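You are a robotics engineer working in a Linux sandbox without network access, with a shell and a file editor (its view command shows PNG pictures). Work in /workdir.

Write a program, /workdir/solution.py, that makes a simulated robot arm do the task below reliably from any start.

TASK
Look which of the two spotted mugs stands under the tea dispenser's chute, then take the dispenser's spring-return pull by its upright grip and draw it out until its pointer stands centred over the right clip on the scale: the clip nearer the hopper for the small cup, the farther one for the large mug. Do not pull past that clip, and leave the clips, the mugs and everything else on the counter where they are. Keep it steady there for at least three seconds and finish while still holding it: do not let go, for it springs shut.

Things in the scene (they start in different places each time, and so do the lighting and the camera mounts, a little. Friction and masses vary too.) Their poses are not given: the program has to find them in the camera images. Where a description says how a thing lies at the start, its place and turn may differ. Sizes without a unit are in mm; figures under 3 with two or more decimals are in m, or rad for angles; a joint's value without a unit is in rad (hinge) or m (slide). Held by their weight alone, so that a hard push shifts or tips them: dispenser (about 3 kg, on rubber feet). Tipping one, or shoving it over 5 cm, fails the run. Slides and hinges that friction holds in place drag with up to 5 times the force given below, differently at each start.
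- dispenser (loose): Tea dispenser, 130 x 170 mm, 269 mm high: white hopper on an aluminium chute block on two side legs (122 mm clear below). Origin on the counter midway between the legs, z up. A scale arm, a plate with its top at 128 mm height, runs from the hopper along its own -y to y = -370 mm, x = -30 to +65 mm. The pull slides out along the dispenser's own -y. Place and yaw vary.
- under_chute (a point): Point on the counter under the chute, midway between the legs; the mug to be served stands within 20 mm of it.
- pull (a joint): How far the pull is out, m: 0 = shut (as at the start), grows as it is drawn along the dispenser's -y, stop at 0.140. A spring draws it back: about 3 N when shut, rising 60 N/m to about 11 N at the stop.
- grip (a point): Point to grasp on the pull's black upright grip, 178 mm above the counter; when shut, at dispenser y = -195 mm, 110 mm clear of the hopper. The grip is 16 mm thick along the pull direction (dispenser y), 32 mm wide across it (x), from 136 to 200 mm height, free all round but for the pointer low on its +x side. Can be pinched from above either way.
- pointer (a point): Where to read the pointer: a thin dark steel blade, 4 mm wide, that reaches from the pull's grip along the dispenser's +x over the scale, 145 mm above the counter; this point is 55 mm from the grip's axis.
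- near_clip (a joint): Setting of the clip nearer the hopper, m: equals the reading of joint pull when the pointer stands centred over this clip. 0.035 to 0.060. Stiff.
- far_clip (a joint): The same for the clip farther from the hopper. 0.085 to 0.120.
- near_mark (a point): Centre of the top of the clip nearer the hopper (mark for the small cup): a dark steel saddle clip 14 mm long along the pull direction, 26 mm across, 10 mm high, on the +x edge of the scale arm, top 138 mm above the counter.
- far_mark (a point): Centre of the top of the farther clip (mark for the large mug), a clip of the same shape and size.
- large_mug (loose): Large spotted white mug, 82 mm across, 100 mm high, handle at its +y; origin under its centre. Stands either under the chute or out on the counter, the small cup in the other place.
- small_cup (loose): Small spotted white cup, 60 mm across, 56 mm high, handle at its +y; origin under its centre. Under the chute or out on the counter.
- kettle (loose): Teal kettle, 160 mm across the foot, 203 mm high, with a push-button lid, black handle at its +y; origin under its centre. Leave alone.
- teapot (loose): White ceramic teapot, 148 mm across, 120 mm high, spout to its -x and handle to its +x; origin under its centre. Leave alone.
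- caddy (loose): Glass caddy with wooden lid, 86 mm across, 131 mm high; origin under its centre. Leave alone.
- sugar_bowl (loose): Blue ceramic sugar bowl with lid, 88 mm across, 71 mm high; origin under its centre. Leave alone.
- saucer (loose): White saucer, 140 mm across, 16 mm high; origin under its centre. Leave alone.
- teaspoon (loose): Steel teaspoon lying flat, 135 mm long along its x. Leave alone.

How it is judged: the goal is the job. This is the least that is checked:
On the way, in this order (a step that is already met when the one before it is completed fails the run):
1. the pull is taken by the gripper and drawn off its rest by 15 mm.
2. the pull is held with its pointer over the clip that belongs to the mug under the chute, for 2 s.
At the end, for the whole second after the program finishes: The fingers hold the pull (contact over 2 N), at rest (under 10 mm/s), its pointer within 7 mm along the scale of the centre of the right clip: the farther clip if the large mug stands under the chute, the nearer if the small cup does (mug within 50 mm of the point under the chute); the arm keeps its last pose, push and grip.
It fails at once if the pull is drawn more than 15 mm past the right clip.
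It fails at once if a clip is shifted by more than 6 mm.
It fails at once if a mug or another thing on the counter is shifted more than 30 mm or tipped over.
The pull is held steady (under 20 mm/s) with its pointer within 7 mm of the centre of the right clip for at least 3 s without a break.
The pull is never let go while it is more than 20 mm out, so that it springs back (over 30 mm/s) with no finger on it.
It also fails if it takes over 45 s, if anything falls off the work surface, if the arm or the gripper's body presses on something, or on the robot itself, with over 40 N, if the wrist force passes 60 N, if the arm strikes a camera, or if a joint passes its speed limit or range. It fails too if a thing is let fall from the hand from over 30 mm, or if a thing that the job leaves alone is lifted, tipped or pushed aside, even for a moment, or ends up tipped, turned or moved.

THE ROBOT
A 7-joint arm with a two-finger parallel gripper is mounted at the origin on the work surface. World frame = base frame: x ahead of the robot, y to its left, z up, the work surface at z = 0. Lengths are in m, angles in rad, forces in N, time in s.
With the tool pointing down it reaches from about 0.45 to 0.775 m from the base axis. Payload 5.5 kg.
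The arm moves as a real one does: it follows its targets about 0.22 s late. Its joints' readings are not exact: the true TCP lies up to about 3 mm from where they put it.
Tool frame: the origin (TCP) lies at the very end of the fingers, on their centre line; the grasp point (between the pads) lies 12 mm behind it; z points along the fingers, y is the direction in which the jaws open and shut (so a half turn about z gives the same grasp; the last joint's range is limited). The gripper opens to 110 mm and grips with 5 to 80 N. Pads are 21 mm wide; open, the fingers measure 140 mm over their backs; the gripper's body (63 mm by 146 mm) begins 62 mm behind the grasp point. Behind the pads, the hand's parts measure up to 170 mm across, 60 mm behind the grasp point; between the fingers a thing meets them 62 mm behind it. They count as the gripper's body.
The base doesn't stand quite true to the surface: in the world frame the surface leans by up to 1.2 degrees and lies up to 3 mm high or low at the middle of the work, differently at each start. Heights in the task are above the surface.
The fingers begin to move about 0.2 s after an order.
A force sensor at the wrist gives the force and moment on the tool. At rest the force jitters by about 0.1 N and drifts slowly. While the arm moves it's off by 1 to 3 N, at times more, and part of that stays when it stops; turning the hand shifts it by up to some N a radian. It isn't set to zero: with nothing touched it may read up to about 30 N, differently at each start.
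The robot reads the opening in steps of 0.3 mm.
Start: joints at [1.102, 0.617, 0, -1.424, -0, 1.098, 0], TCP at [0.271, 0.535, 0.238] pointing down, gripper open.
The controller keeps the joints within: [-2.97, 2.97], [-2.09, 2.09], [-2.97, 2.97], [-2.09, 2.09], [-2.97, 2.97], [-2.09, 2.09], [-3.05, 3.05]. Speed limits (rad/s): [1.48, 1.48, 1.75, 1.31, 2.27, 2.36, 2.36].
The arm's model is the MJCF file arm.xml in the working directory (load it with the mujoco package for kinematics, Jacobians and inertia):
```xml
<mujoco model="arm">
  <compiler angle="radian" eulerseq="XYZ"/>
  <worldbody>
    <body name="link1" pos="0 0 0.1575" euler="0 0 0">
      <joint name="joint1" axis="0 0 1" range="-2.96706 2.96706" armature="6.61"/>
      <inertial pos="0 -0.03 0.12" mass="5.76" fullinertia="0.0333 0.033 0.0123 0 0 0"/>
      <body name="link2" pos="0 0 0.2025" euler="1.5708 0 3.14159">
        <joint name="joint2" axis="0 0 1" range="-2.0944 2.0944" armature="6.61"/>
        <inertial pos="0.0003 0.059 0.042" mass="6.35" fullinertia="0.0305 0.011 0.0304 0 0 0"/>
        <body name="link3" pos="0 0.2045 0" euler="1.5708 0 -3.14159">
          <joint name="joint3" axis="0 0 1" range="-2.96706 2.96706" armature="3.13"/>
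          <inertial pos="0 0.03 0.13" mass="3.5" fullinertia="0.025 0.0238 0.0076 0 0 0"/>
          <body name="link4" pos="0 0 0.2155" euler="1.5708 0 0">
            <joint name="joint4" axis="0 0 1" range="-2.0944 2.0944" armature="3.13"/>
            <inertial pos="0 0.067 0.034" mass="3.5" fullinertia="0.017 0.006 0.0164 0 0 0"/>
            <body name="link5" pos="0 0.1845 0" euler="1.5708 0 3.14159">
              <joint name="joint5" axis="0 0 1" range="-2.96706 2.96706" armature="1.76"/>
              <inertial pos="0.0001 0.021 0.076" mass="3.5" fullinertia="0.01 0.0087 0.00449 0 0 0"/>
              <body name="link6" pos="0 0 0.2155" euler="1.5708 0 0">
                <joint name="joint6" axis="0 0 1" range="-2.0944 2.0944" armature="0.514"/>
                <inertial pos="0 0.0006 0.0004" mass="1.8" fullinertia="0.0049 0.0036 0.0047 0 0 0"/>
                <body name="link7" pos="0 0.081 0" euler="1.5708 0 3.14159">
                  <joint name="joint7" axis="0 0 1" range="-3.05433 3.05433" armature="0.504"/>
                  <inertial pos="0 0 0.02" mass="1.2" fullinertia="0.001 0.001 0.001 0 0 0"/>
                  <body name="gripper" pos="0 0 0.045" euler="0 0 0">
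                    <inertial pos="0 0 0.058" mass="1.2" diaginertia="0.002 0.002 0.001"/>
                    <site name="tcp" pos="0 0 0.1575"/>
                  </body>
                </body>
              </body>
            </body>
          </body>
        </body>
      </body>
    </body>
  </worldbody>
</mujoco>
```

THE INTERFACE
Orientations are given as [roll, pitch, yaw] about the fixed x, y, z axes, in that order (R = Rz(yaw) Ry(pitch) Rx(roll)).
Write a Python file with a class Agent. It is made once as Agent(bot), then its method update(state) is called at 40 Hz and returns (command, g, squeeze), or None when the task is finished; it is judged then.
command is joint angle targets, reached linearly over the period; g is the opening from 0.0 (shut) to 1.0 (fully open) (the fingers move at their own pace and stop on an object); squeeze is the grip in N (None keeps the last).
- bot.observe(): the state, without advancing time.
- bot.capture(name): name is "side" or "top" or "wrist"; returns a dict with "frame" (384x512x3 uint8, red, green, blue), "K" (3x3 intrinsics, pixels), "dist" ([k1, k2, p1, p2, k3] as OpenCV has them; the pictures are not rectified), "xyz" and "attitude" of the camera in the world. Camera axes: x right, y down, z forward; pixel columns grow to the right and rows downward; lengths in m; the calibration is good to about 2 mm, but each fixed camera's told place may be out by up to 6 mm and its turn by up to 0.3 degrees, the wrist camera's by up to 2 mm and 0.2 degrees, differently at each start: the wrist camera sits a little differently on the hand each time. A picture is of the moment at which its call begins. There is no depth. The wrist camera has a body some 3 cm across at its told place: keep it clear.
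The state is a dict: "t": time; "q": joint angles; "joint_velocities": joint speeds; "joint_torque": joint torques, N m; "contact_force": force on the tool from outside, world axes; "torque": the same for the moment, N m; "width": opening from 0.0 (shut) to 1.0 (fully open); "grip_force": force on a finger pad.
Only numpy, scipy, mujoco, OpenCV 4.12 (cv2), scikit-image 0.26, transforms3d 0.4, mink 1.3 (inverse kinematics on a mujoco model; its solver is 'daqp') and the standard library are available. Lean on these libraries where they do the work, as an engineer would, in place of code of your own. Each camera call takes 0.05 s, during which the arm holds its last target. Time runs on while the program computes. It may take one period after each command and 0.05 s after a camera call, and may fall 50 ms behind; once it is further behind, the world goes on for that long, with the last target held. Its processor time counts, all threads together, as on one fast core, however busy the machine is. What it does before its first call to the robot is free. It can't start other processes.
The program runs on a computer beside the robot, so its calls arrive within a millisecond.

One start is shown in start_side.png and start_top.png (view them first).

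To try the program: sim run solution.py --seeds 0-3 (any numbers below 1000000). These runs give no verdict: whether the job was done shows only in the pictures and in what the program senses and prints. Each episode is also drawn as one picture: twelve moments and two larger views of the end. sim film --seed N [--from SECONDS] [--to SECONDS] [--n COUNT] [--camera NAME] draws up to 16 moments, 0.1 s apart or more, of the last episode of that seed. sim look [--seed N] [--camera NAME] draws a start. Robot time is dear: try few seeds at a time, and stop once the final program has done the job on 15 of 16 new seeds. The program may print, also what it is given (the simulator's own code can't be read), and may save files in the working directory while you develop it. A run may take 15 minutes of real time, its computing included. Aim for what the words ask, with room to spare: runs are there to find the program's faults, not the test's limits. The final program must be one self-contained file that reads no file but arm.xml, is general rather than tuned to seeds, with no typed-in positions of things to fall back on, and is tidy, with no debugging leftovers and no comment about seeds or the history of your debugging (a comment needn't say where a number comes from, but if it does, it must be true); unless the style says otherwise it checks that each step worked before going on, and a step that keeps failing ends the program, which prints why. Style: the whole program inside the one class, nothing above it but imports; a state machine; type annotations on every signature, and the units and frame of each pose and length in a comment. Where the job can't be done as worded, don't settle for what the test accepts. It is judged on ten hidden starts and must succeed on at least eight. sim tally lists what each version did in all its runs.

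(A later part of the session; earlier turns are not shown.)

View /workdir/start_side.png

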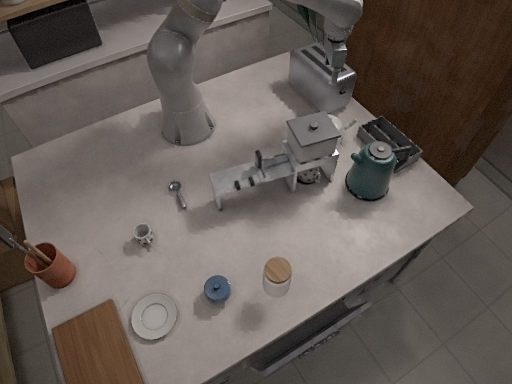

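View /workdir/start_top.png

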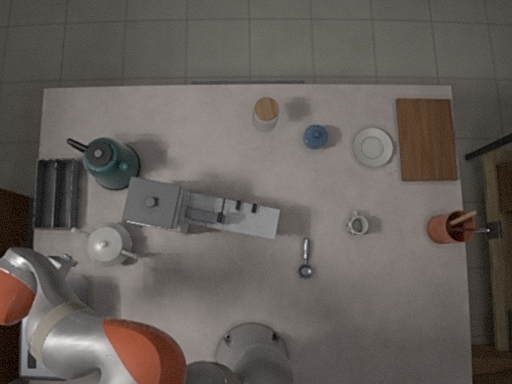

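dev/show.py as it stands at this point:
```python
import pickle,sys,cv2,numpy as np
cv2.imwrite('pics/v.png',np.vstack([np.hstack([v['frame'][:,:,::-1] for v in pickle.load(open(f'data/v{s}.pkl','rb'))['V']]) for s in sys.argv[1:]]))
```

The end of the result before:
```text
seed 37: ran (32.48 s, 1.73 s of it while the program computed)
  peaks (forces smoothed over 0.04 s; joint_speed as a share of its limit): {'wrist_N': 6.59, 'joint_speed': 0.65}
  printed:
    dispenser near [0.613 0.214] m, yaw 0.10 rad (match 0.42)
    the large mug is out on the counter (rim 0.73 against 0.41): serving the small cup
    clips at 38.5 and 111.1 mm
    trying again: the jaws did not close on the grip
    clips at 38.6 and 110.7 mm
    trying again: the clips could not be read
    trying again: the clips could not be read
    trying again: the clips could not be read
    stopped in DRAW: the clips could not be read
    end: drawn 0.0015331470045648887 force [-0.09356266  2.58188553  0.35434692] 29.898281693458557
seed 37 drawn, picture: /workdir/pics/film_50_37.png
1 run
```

```bash
cd /workdir; sim run solution.py --seeds 100-107 | tee /tmp/a
```

```text
seed 100: ran (28.25 s, 1.75 s of it while the program computed)
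  peaks (forces smoothed over 0.04 s; joint_speed as a share of its limit): {'wrist_N': 9.69, 'joint_speed': 0.64}
  printed:
    dispenser near [0.579 0.202] m, yaw -0.26 rad (match 0.12)
    the small cup is out on the counter (rim 0.82 against 0.31): serving the large mug
    clips at 49.5 and 106.5 mm
    done: held for 4 s, pull 105.5 mm out, pointer 0.2 mm from the clip's centre
seed 101: ran (24.7 s, 1.77 s of it while the program computed)
  peaks (forces smoothed over 0.04 s; joint_speed as a share of its limit): {'wrist_N': 5.67, 'joint_speed': 0.58}
  printed:
    dispenser near [0.609 0.173] m, yaw 0.05 rad (match 0.32)
    the large mug is out on the counter (rim 0.86 against 0.46): serving the small cup
    clips at 35.7 and 117.2 mm
    done: held for 4 s, pull 35.5 mm out, pointer 0.4 mm from the clip's centre
seed 102: ran (25.47 s, 1.72 s of it while the program computed)
  peaks (forces smoothed over 0.04 s; joint_speed as a share of its limit): {'wrist_N': 6.44, 'joint_speed': 0.59}
  printed:
    dispenser near [0.512 0.203] m, yaw -0.10 rad (match 0.28)
    the large mug is out on the counter (rim 0.75 against 0.41): serving the small cup
    clips at 48.9 and 117.5 mm
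    done: held for 4 s, pull 48.3 mm out, pointer 0.5 mm from the clip's centre
seed 103: ran (28.42 s, 1.72 s of it while the program computed)
  peaks (forces smoothed over 0.04 s; joint_speed as a share of its limit): {'wrist_N': 9.09, 'joint_speed': 0.7}
  printed:
    dispenser near [0.538 0.182] m, yaw 0.21 rad (match 0.44)
    the small cup is out on the counter (rim 0.86 against 0.27): serving the large mug
    clips at 59.9 and 96.5 mm
    done: held for 4 s, pull 95.7 mm out, pointer 0.1 mm from the clip's centre
seed 104: ran (27.57 s, 1.82 s of it while the program computed)
  peaks (forces smoothed over 0.04 s; joint_speed as a share of its limit): {'wrist_N': 8.9, 'joint_speed': 0.6}
  printed:
    dispenser near [0.562 0.238] m, yaw -0.21 rad (match 0.38)
    the small cup is out on the counter (rim 0.85 against 0.38): serving the large mug
    clips at 55.9 and 93.0 mm
    done: held for 4 s, pull 91.9 mm out, pointer 0.1 mm from the clip's centre
seed 105: ran (25.11 s, 1.73 s of it while the program computed)
  peaks (forces smoothed over 0.04 s; joint_speed as a share of its limit): {'wrist_N': 5.87, 'joint_speed': 0.63}
  printed:
    dispenser near [0.558 0.248] m, yaw 0.00 rad (match 0.26)
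    the large mug is out on the counter (rim 0.74 against 0.41): serving the small cup
    clips at 42.1 and 96.5 mm
    done: held for 4 s, pull 41.8 mm out, pointer 0.5 mm from the clip's centre
seed 106: ran (28.17 s, 1.7 s of it while the program computed)
  peaks (forces smoothed over 0.04 s; joint_speed as a share of its limit): {'wrist_N': 9.05, 'joint_speed': 0.74}
  printed:
    dispenser near [0.586 0.108] m, yaw 0.00 rad (match 0.51)
    the small cup is out on the counter (rim 0.87 against 0.29): serving the large mug
    clips at 38.9 and 95.9 mm
    done: held for 4 s, pull 95.2 mm out, pointer 0.1 mm from the clip's centre
seed 107: ran (24.39 s, 1.64 s of it while the program computed)
  peaks (forces smoothed over 0.04 s; joint_speed as a share of its limit): {'wrist_N': 5.65, 'joint_speed': 0.64}
  printed:
    dispenser near [0.596 0.18 ] m, yaw 0.10 rad (match 0.69)
    the large mug is out on the counter (rim 0.69 against 0.41): serving the small cup
    clips at 37.7 and 110.3 mm
    done: held for 4 s, pull 37.7 mm out, pointer 0.0 mm from the clip's centre
seed 100 drawn, picture: /workdir/pics/film_58_100.png
seed 101 drawn, picture: /workdir/pics/film_58_101.png
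seed 102 drawn, picture: /workdir/pics/film_58_102.png
seed 103 drawn, picture: /workdir/pics/film_58_103.png
seed 104 drawn, picture: /workdir/pics/film_58_104.png
seed 105 drawn, picture: /workdir/pics/film_58_105.png
seed 106 drawn, picture: /workdir/pics/film_58_106.png
seed 107 drawn, picture: /workdir/pics/film_58_107.png
8 run
```

```bash
cd /workdir; sim run solution.py --seeds 108-115 | tee /tmp/b; cat > dev/sheet.py <<'E'
import cv2,re,numpy as np
F=re.findall(r'seed (\d+) drawn, picture: (\S+)',open('/tmp/a').read()+open('/tmp/b').read())
for k in (0,1):
    T=[]
    for s,f in F[8*k:8*k+8]:
        im=cv2.imread(f); t=np.hstack([im[675:1045,60:500],im[755:1125,640:1180]]); t=cv2.convertScaleAbs(t,alpha=1.35)
        cv2.putText(t,s,(5,365),0,.8,(0,255,0),2); T.append(t)
    cv2.imwrite(f'pics/sheet{k}.png',np.vstack([np.hstack(T[i:i+2]) for i in range(0,8,2)]))
E
python dev/sheet.py
```

View /workdir/pics/sheet0.png

View /workdir/pics/sheet1.png

```text
seed 108: ran (24.39 s, 1.67 s of it while the program computed)
  peaks (forces smoothed over 0.04 s; joint_speed as a share of its limit): {'wrist_N': 5.8, 'joint_speed': 0.65}
  printed:
    dispenser near [0.545 0.203] m, yaw -0.05 rad (match 0.36)
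    the large mug is out on the counter (rim 0.79 against 0.46): serving the small cup
    clips at 38.0 and 121.1 mm
    done: held for 4 s, pull 37.6 mm out, pointer 1.0 mm from the clip's centre
seed 109: ran (28.77 s, 1.64 s of it while the program computed)
  peaks (forces smoothed over 0.04 s; joint_speed as a share of its limit): {'wrist_N': 10.74, 'joint_speed': 0.59}
  printed:
    dispenser near [0.573 0.256] m, yaw -0.10 rad (match 0.57)
    the small cup is out on the counter (rim 0.77 against 0.33): serving the large mug
    clips at 42.2 and 113.2 mm
    done: held for 4 s, pull 111.6 mm out, pointer 0.5 mm from the clip's centre
seed 110: ran (28.63 s, 1.78 s of it while the program computed)
  peaks (forces smoothed over 0.04 s; joint_speed as a share of its limit): {'wrist_N': 9.46, 'joint_speed': 0.74}
  printed:
    dispenser near [0.574 0.228] m, yaw 0.00 rad (match 0.36)
    the small cup is out on the counter (rim 0.82 against 0.26): serving the large mug
    clips at 51.6 and 102.8 mm
    done: held for 4 s, pull 102.0 mm out, pointer 0.2 mm from the clip's centre
seed 111: ran (28.53 s, 1.63 s of it while the program computed)
  peaks (forces smoothed over 0.04 s; joint_speed as a share of its limit): {'wrist_N': 9.33, 'joint_speed': 0.69}
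  printed:
    dispenser near [0.548 0.189] m, yaw 0.05 rad (match 0.65)
    the small cup is out on the counter (rim 0.86 against 0.27): serving the large mug
    clips at 45.7 and 98.7 mm
    done: held for 4 s, pull 98.7 mm out, pointer 0.0 mm from the clip's centre
seed 112: ran (28.02 s, 1.64 s of it while the program computed)
  peaks (forces smoothed over 0.04 s; joint_speed as a share of its limit): {'wrist_N': 9.92, 'joint_speed': 0.65}
  printed:
    dispenser near [0.537 0.166] m, yaw 0.10 rad (match 0.70)
    the small cup is out on the counter (rim 0.90 against 0.31): serving the large mug
    clips at 43.8 and 102.8 mm
    done: held for 4 s, pull 102.5 mm out, pointer 0.7 mm from the clip's centre
seed 113: ran (24.18 s, 1.78 s of it while the program computed)
  peaks (forces smoothed over 0.04 s; joint_speed as a share of its limit): {'wrist_N': 5.67, 'joint_speed': 0.69}
  printed:
    dispenser near [0.501 0.167] m, yaw 0.05 rad (match 0.57)
    the large mug is out on the counter (rim 0.86 against 0.40): serving the small cup
    clips at 38.7 and 95.1 mm
    done: held for 4 s, pull 38.1 mm out, pointer 0.5 mm from the clip's centre
seed 114: ran (28.03 s, 1.61 s of it while the program computed)
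  peaks (forces smoothed over 0.04 s; joint_speed as a share of its limit): {'wrist_N': 9.28, 'joint_speed': 0.64}
  printed:
    dispenser near [0.541 0.13 ] m, yaw 0.10 rad (match 0.53)
    the small cup is out on the counter (rim 0.85 against 0.32): serving the large mug
    clips at 43.2 and 97.2 mm
    done: held for 4 s, pull 96.3 mm out, pointer 0.3 mm from the clip's centre
seed 115: ran (24.97 s, 1.74 s of it while the program computed)
  peaks (forces smoothed over 0.04 s; joint_speed as a share of its limit): {'wrist_N': 5.72, 'joint_speed': 0.64}
  printed:
    dispenser near [0.611 0.208] m, yaw 0.16 rad (match 0.26)
    the large mug is out on the counter (rim 0.79 against 0.45): serving the small cup
    clips at 38.4 and 100.8 mm
    done: held for 4 s, pull 38.2 mm out, pointer 0.6 mm from the clip's centre
seed 108 drawn, picture: /workdir/pics/film_66_108.png
seed 109 drawn, picture: /workdir/pics/film_66_109.png
seed 110 drawn, picture: /workdir/pics/film_66_110.png
seed 111 drawn, picture: /workdir/pics/film_66_111.png
seed 112 drawn, picture: /workdir/pics/film_66_112.png
seed 113 drawn, picture: /workdir/pics/film_66_113.png
seed 114 drawn, picture: /workdir/pics/film_66_114.png
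seed 115 drawn, picture: /workdir/pics/film_66_115.png
8 run
```

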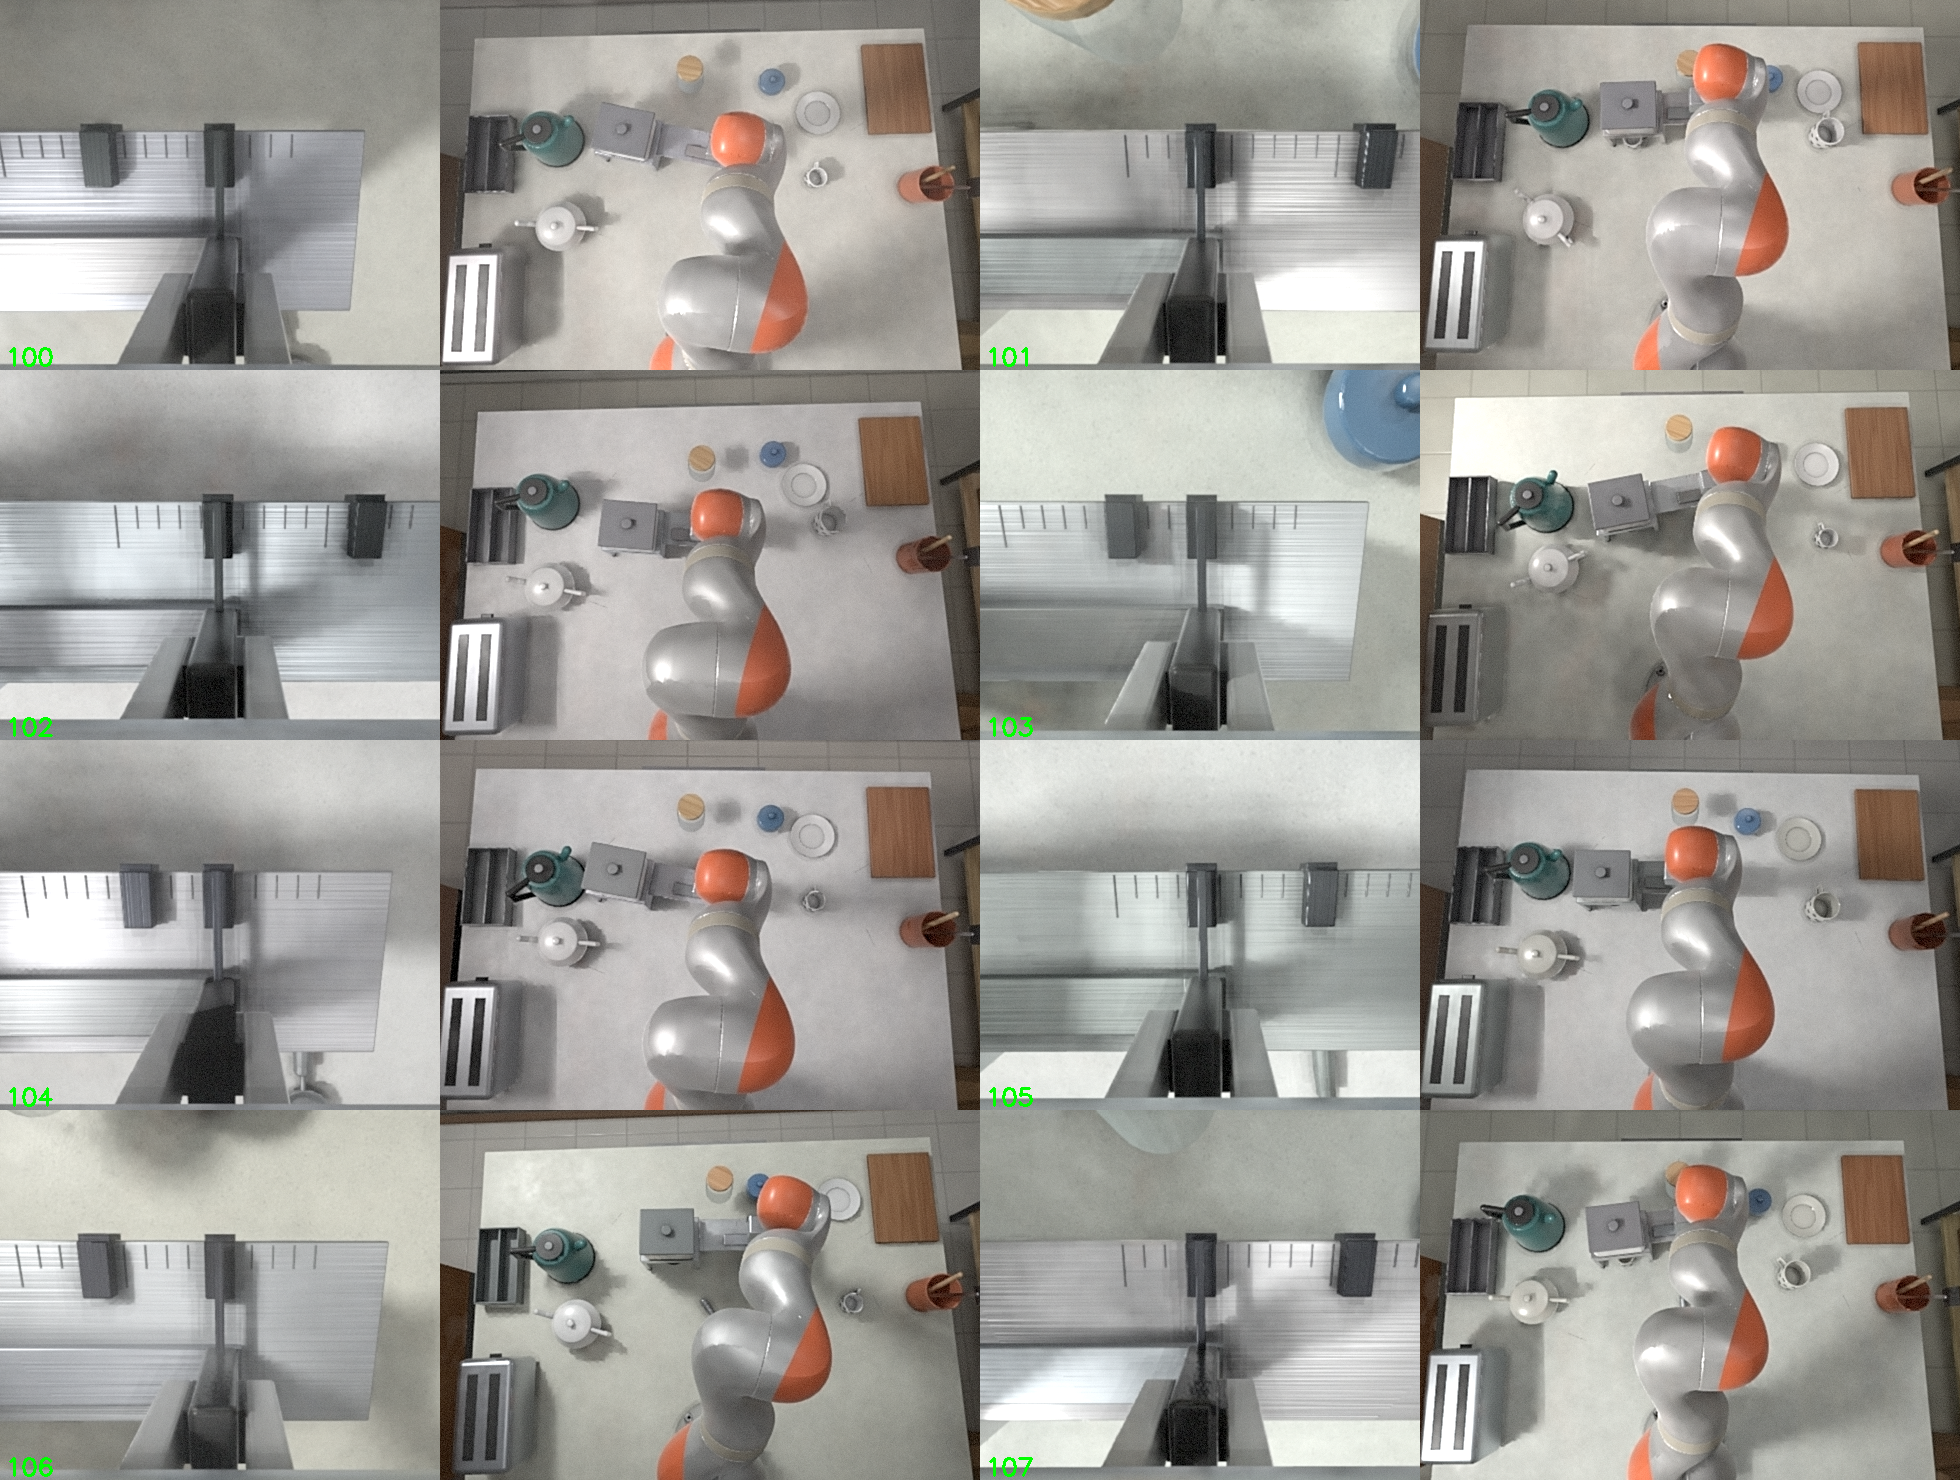

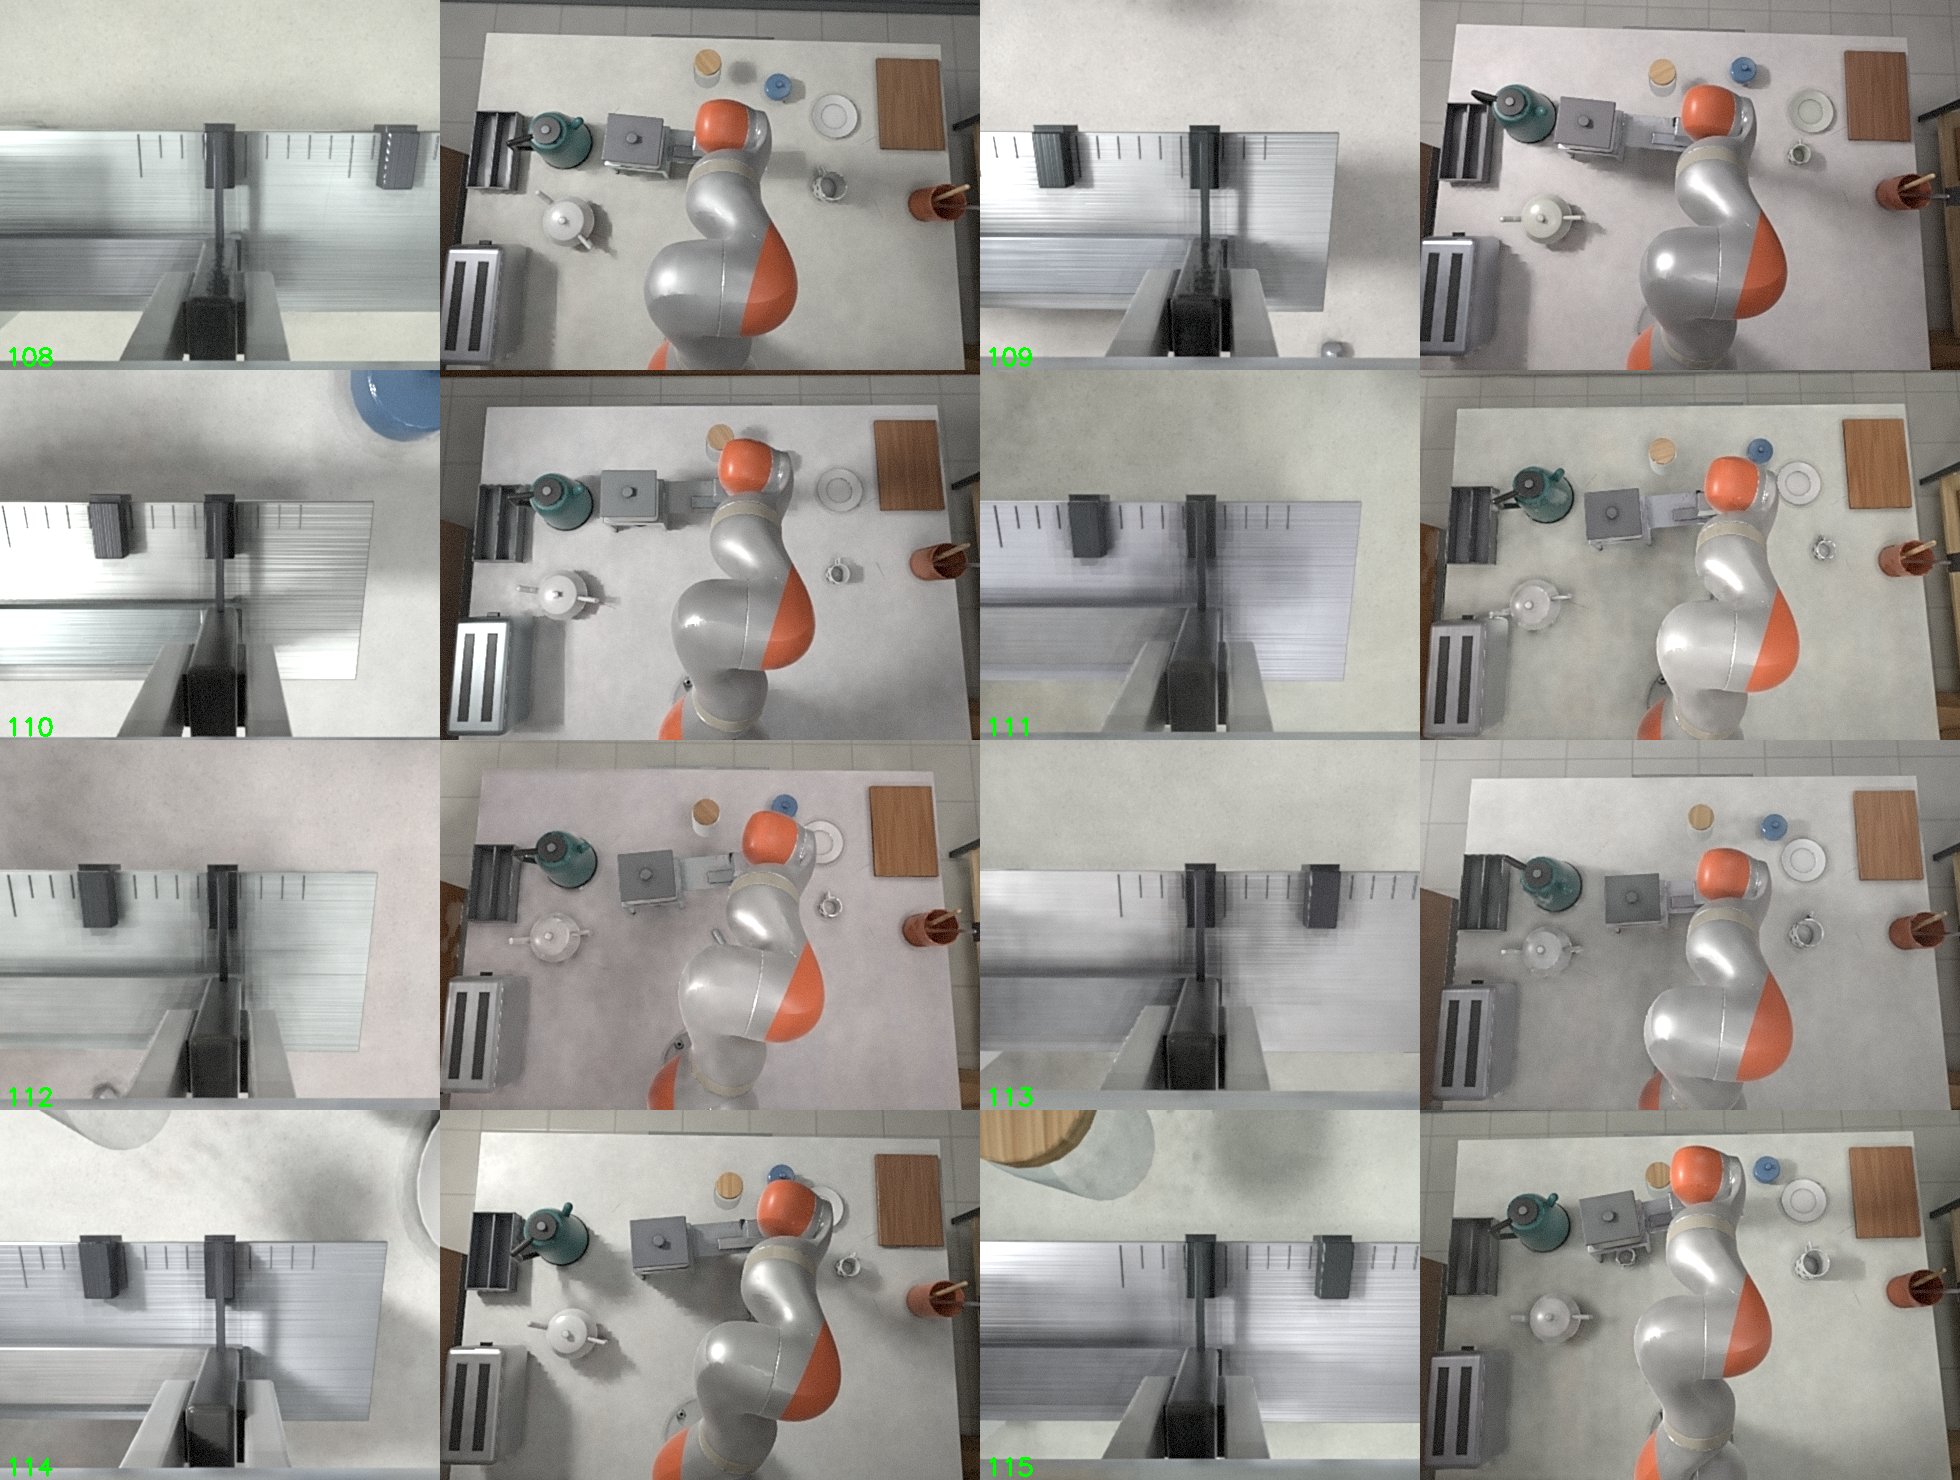

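```bash
cd /workdir; cat > dev/last.py <<'E'
import cv2,re,subprocess,numpy as np
F=re.findall(r'seed (\d+) drawn, picture: (\S+)',open('/tmp/a').read()+open('/tmp/b').read())
look=lambda s,c:cv2.imread(subprocess.check_output(['sim','look','--seed',s,'--camera',c],text=True).split()[1])
D=[];Z=[]
for s,f in F:
    a=look(s,'top'); b=cv2.resize(cv2.imread(f)[675:1125,600:1200],(512,384),interpolation=cv2.INTER_AREA)
    g=lambda x:cv2.cvtColor(x,cv2.COLOR_BGR2GRAY)
    d=cv2.convertScaleAbs(np.dstack([g(a),g(a),g(b)])[70:330,10:500],alpha=1.3); cv2.putText(d,s,(5,20),0,.6,(0,255,0),2); D.append(d)
    if s in '101 102 105 107 108 113 115':
        z=cv2.convertScaleAbs(cv2.resize(np.vstack([a[140:260,120:260],look(s,'side')[115:245,230:370]]),None,fx=2,fy=2,interpolation=cv2.INTER_CUBIC),alpha=1.4); cv2.putText(z,s,(5,20),0,.6,(0,255,0),2); Z.append(z)
cv2.imwrite('pics/v.png',np.vstack([np.hstack(D[i:i+4]) for i in range(0,16,4)]+[np.hstack(Z)]))
E
python dev/last.py; sim tally
```

View /workdir/pics/v.png

```text
version 1, dev/probe.py: 12 runs, on seeds 0-11; peak wrist force 0 N, highest fall 0 mm, largest shift of a thing to be left alone 0 mm
version 2, dev/probe2.py: 1 runs, on seeds 3; peak wrist force 0 N, highest fall 0 mm, largest shift of a thing to be left alone 0 mm
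version 3, dev/probe2.py: 1 runs, on seeds 3; peak wrist force 1 N, highest fall 0 mm, largest shift of a thing to be left alone 0 mm
version 4, dev/rec.py: 2 runs, on seeds 1-2; peak wrist force 19 N, highest fall 0 mm, largest shift of a thing to be left alone 0 mm
version 5, dev/rec.py: 5 runs, on seeds 1-2,9-11; peak wrist force 10 N, highest fall 0 mm, largest shift of a thing to be left alone 0 mm
version 6, dev/probe.py: 28 runs, on seeds 12-39; peak wrist force 0 N, highest fall 0 mm, largest shift of a thing to be left alone 0 mm
version 7, dev/fault.py: 1 runs, on seeds 37; peak wrist force 7 N, highest fall 0 mm, largest shift of a thing to be left alone 0 mm
version 8, solution.py as it stands: 16 runs, on seeds 100-115; peak wrist force 11 N, highest fall 0 mm, largest shift of a thing to be left alone 0 mm
```

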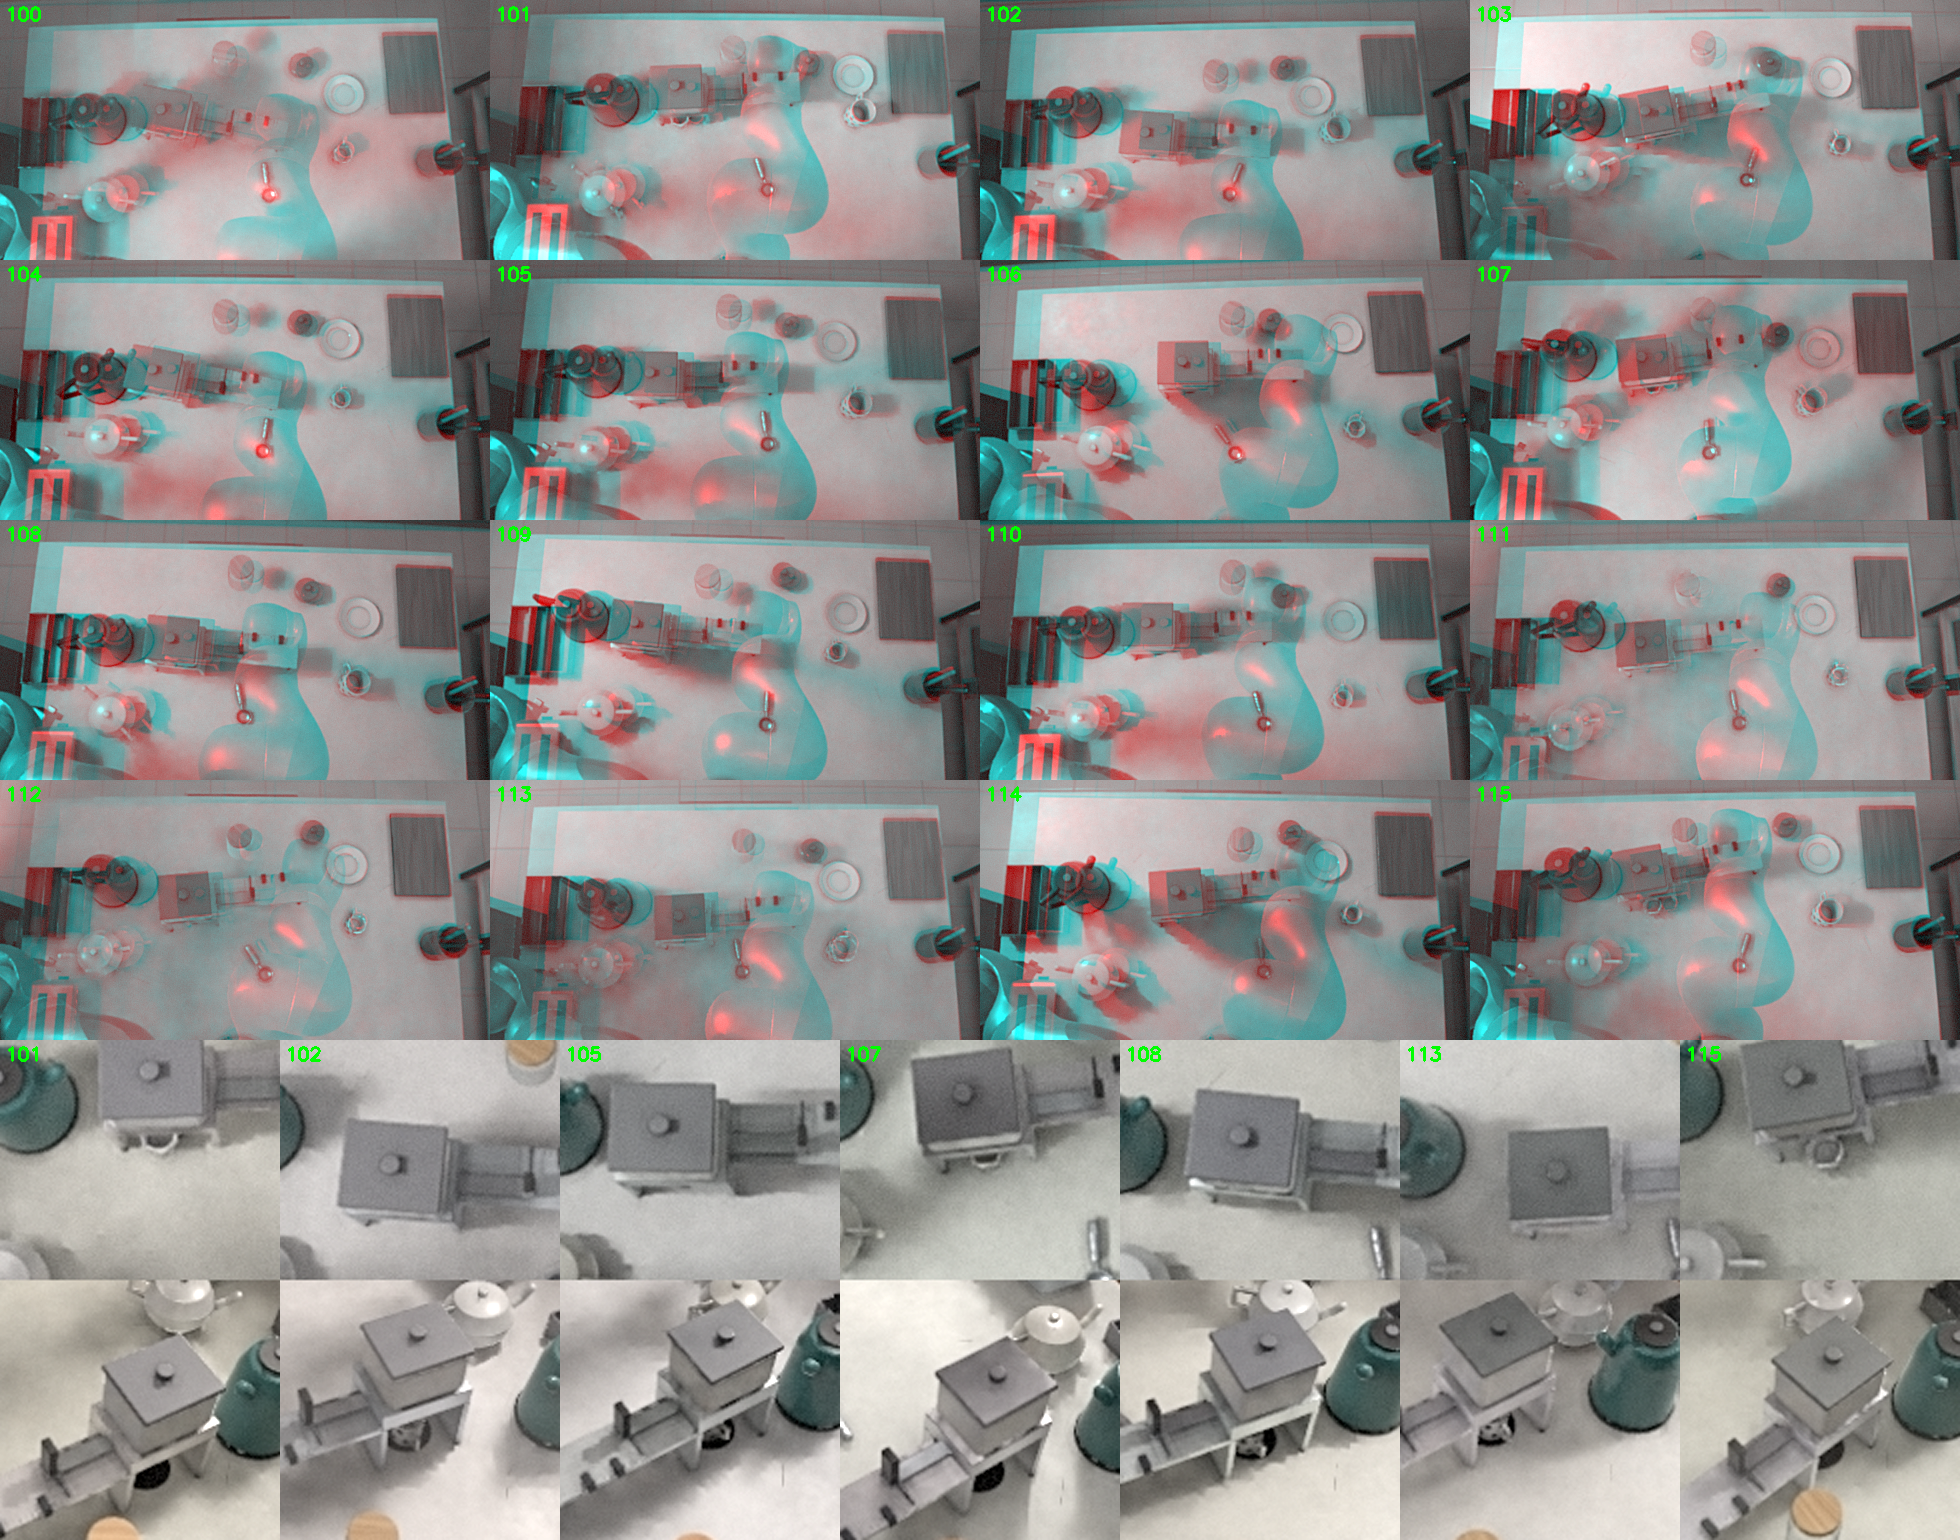

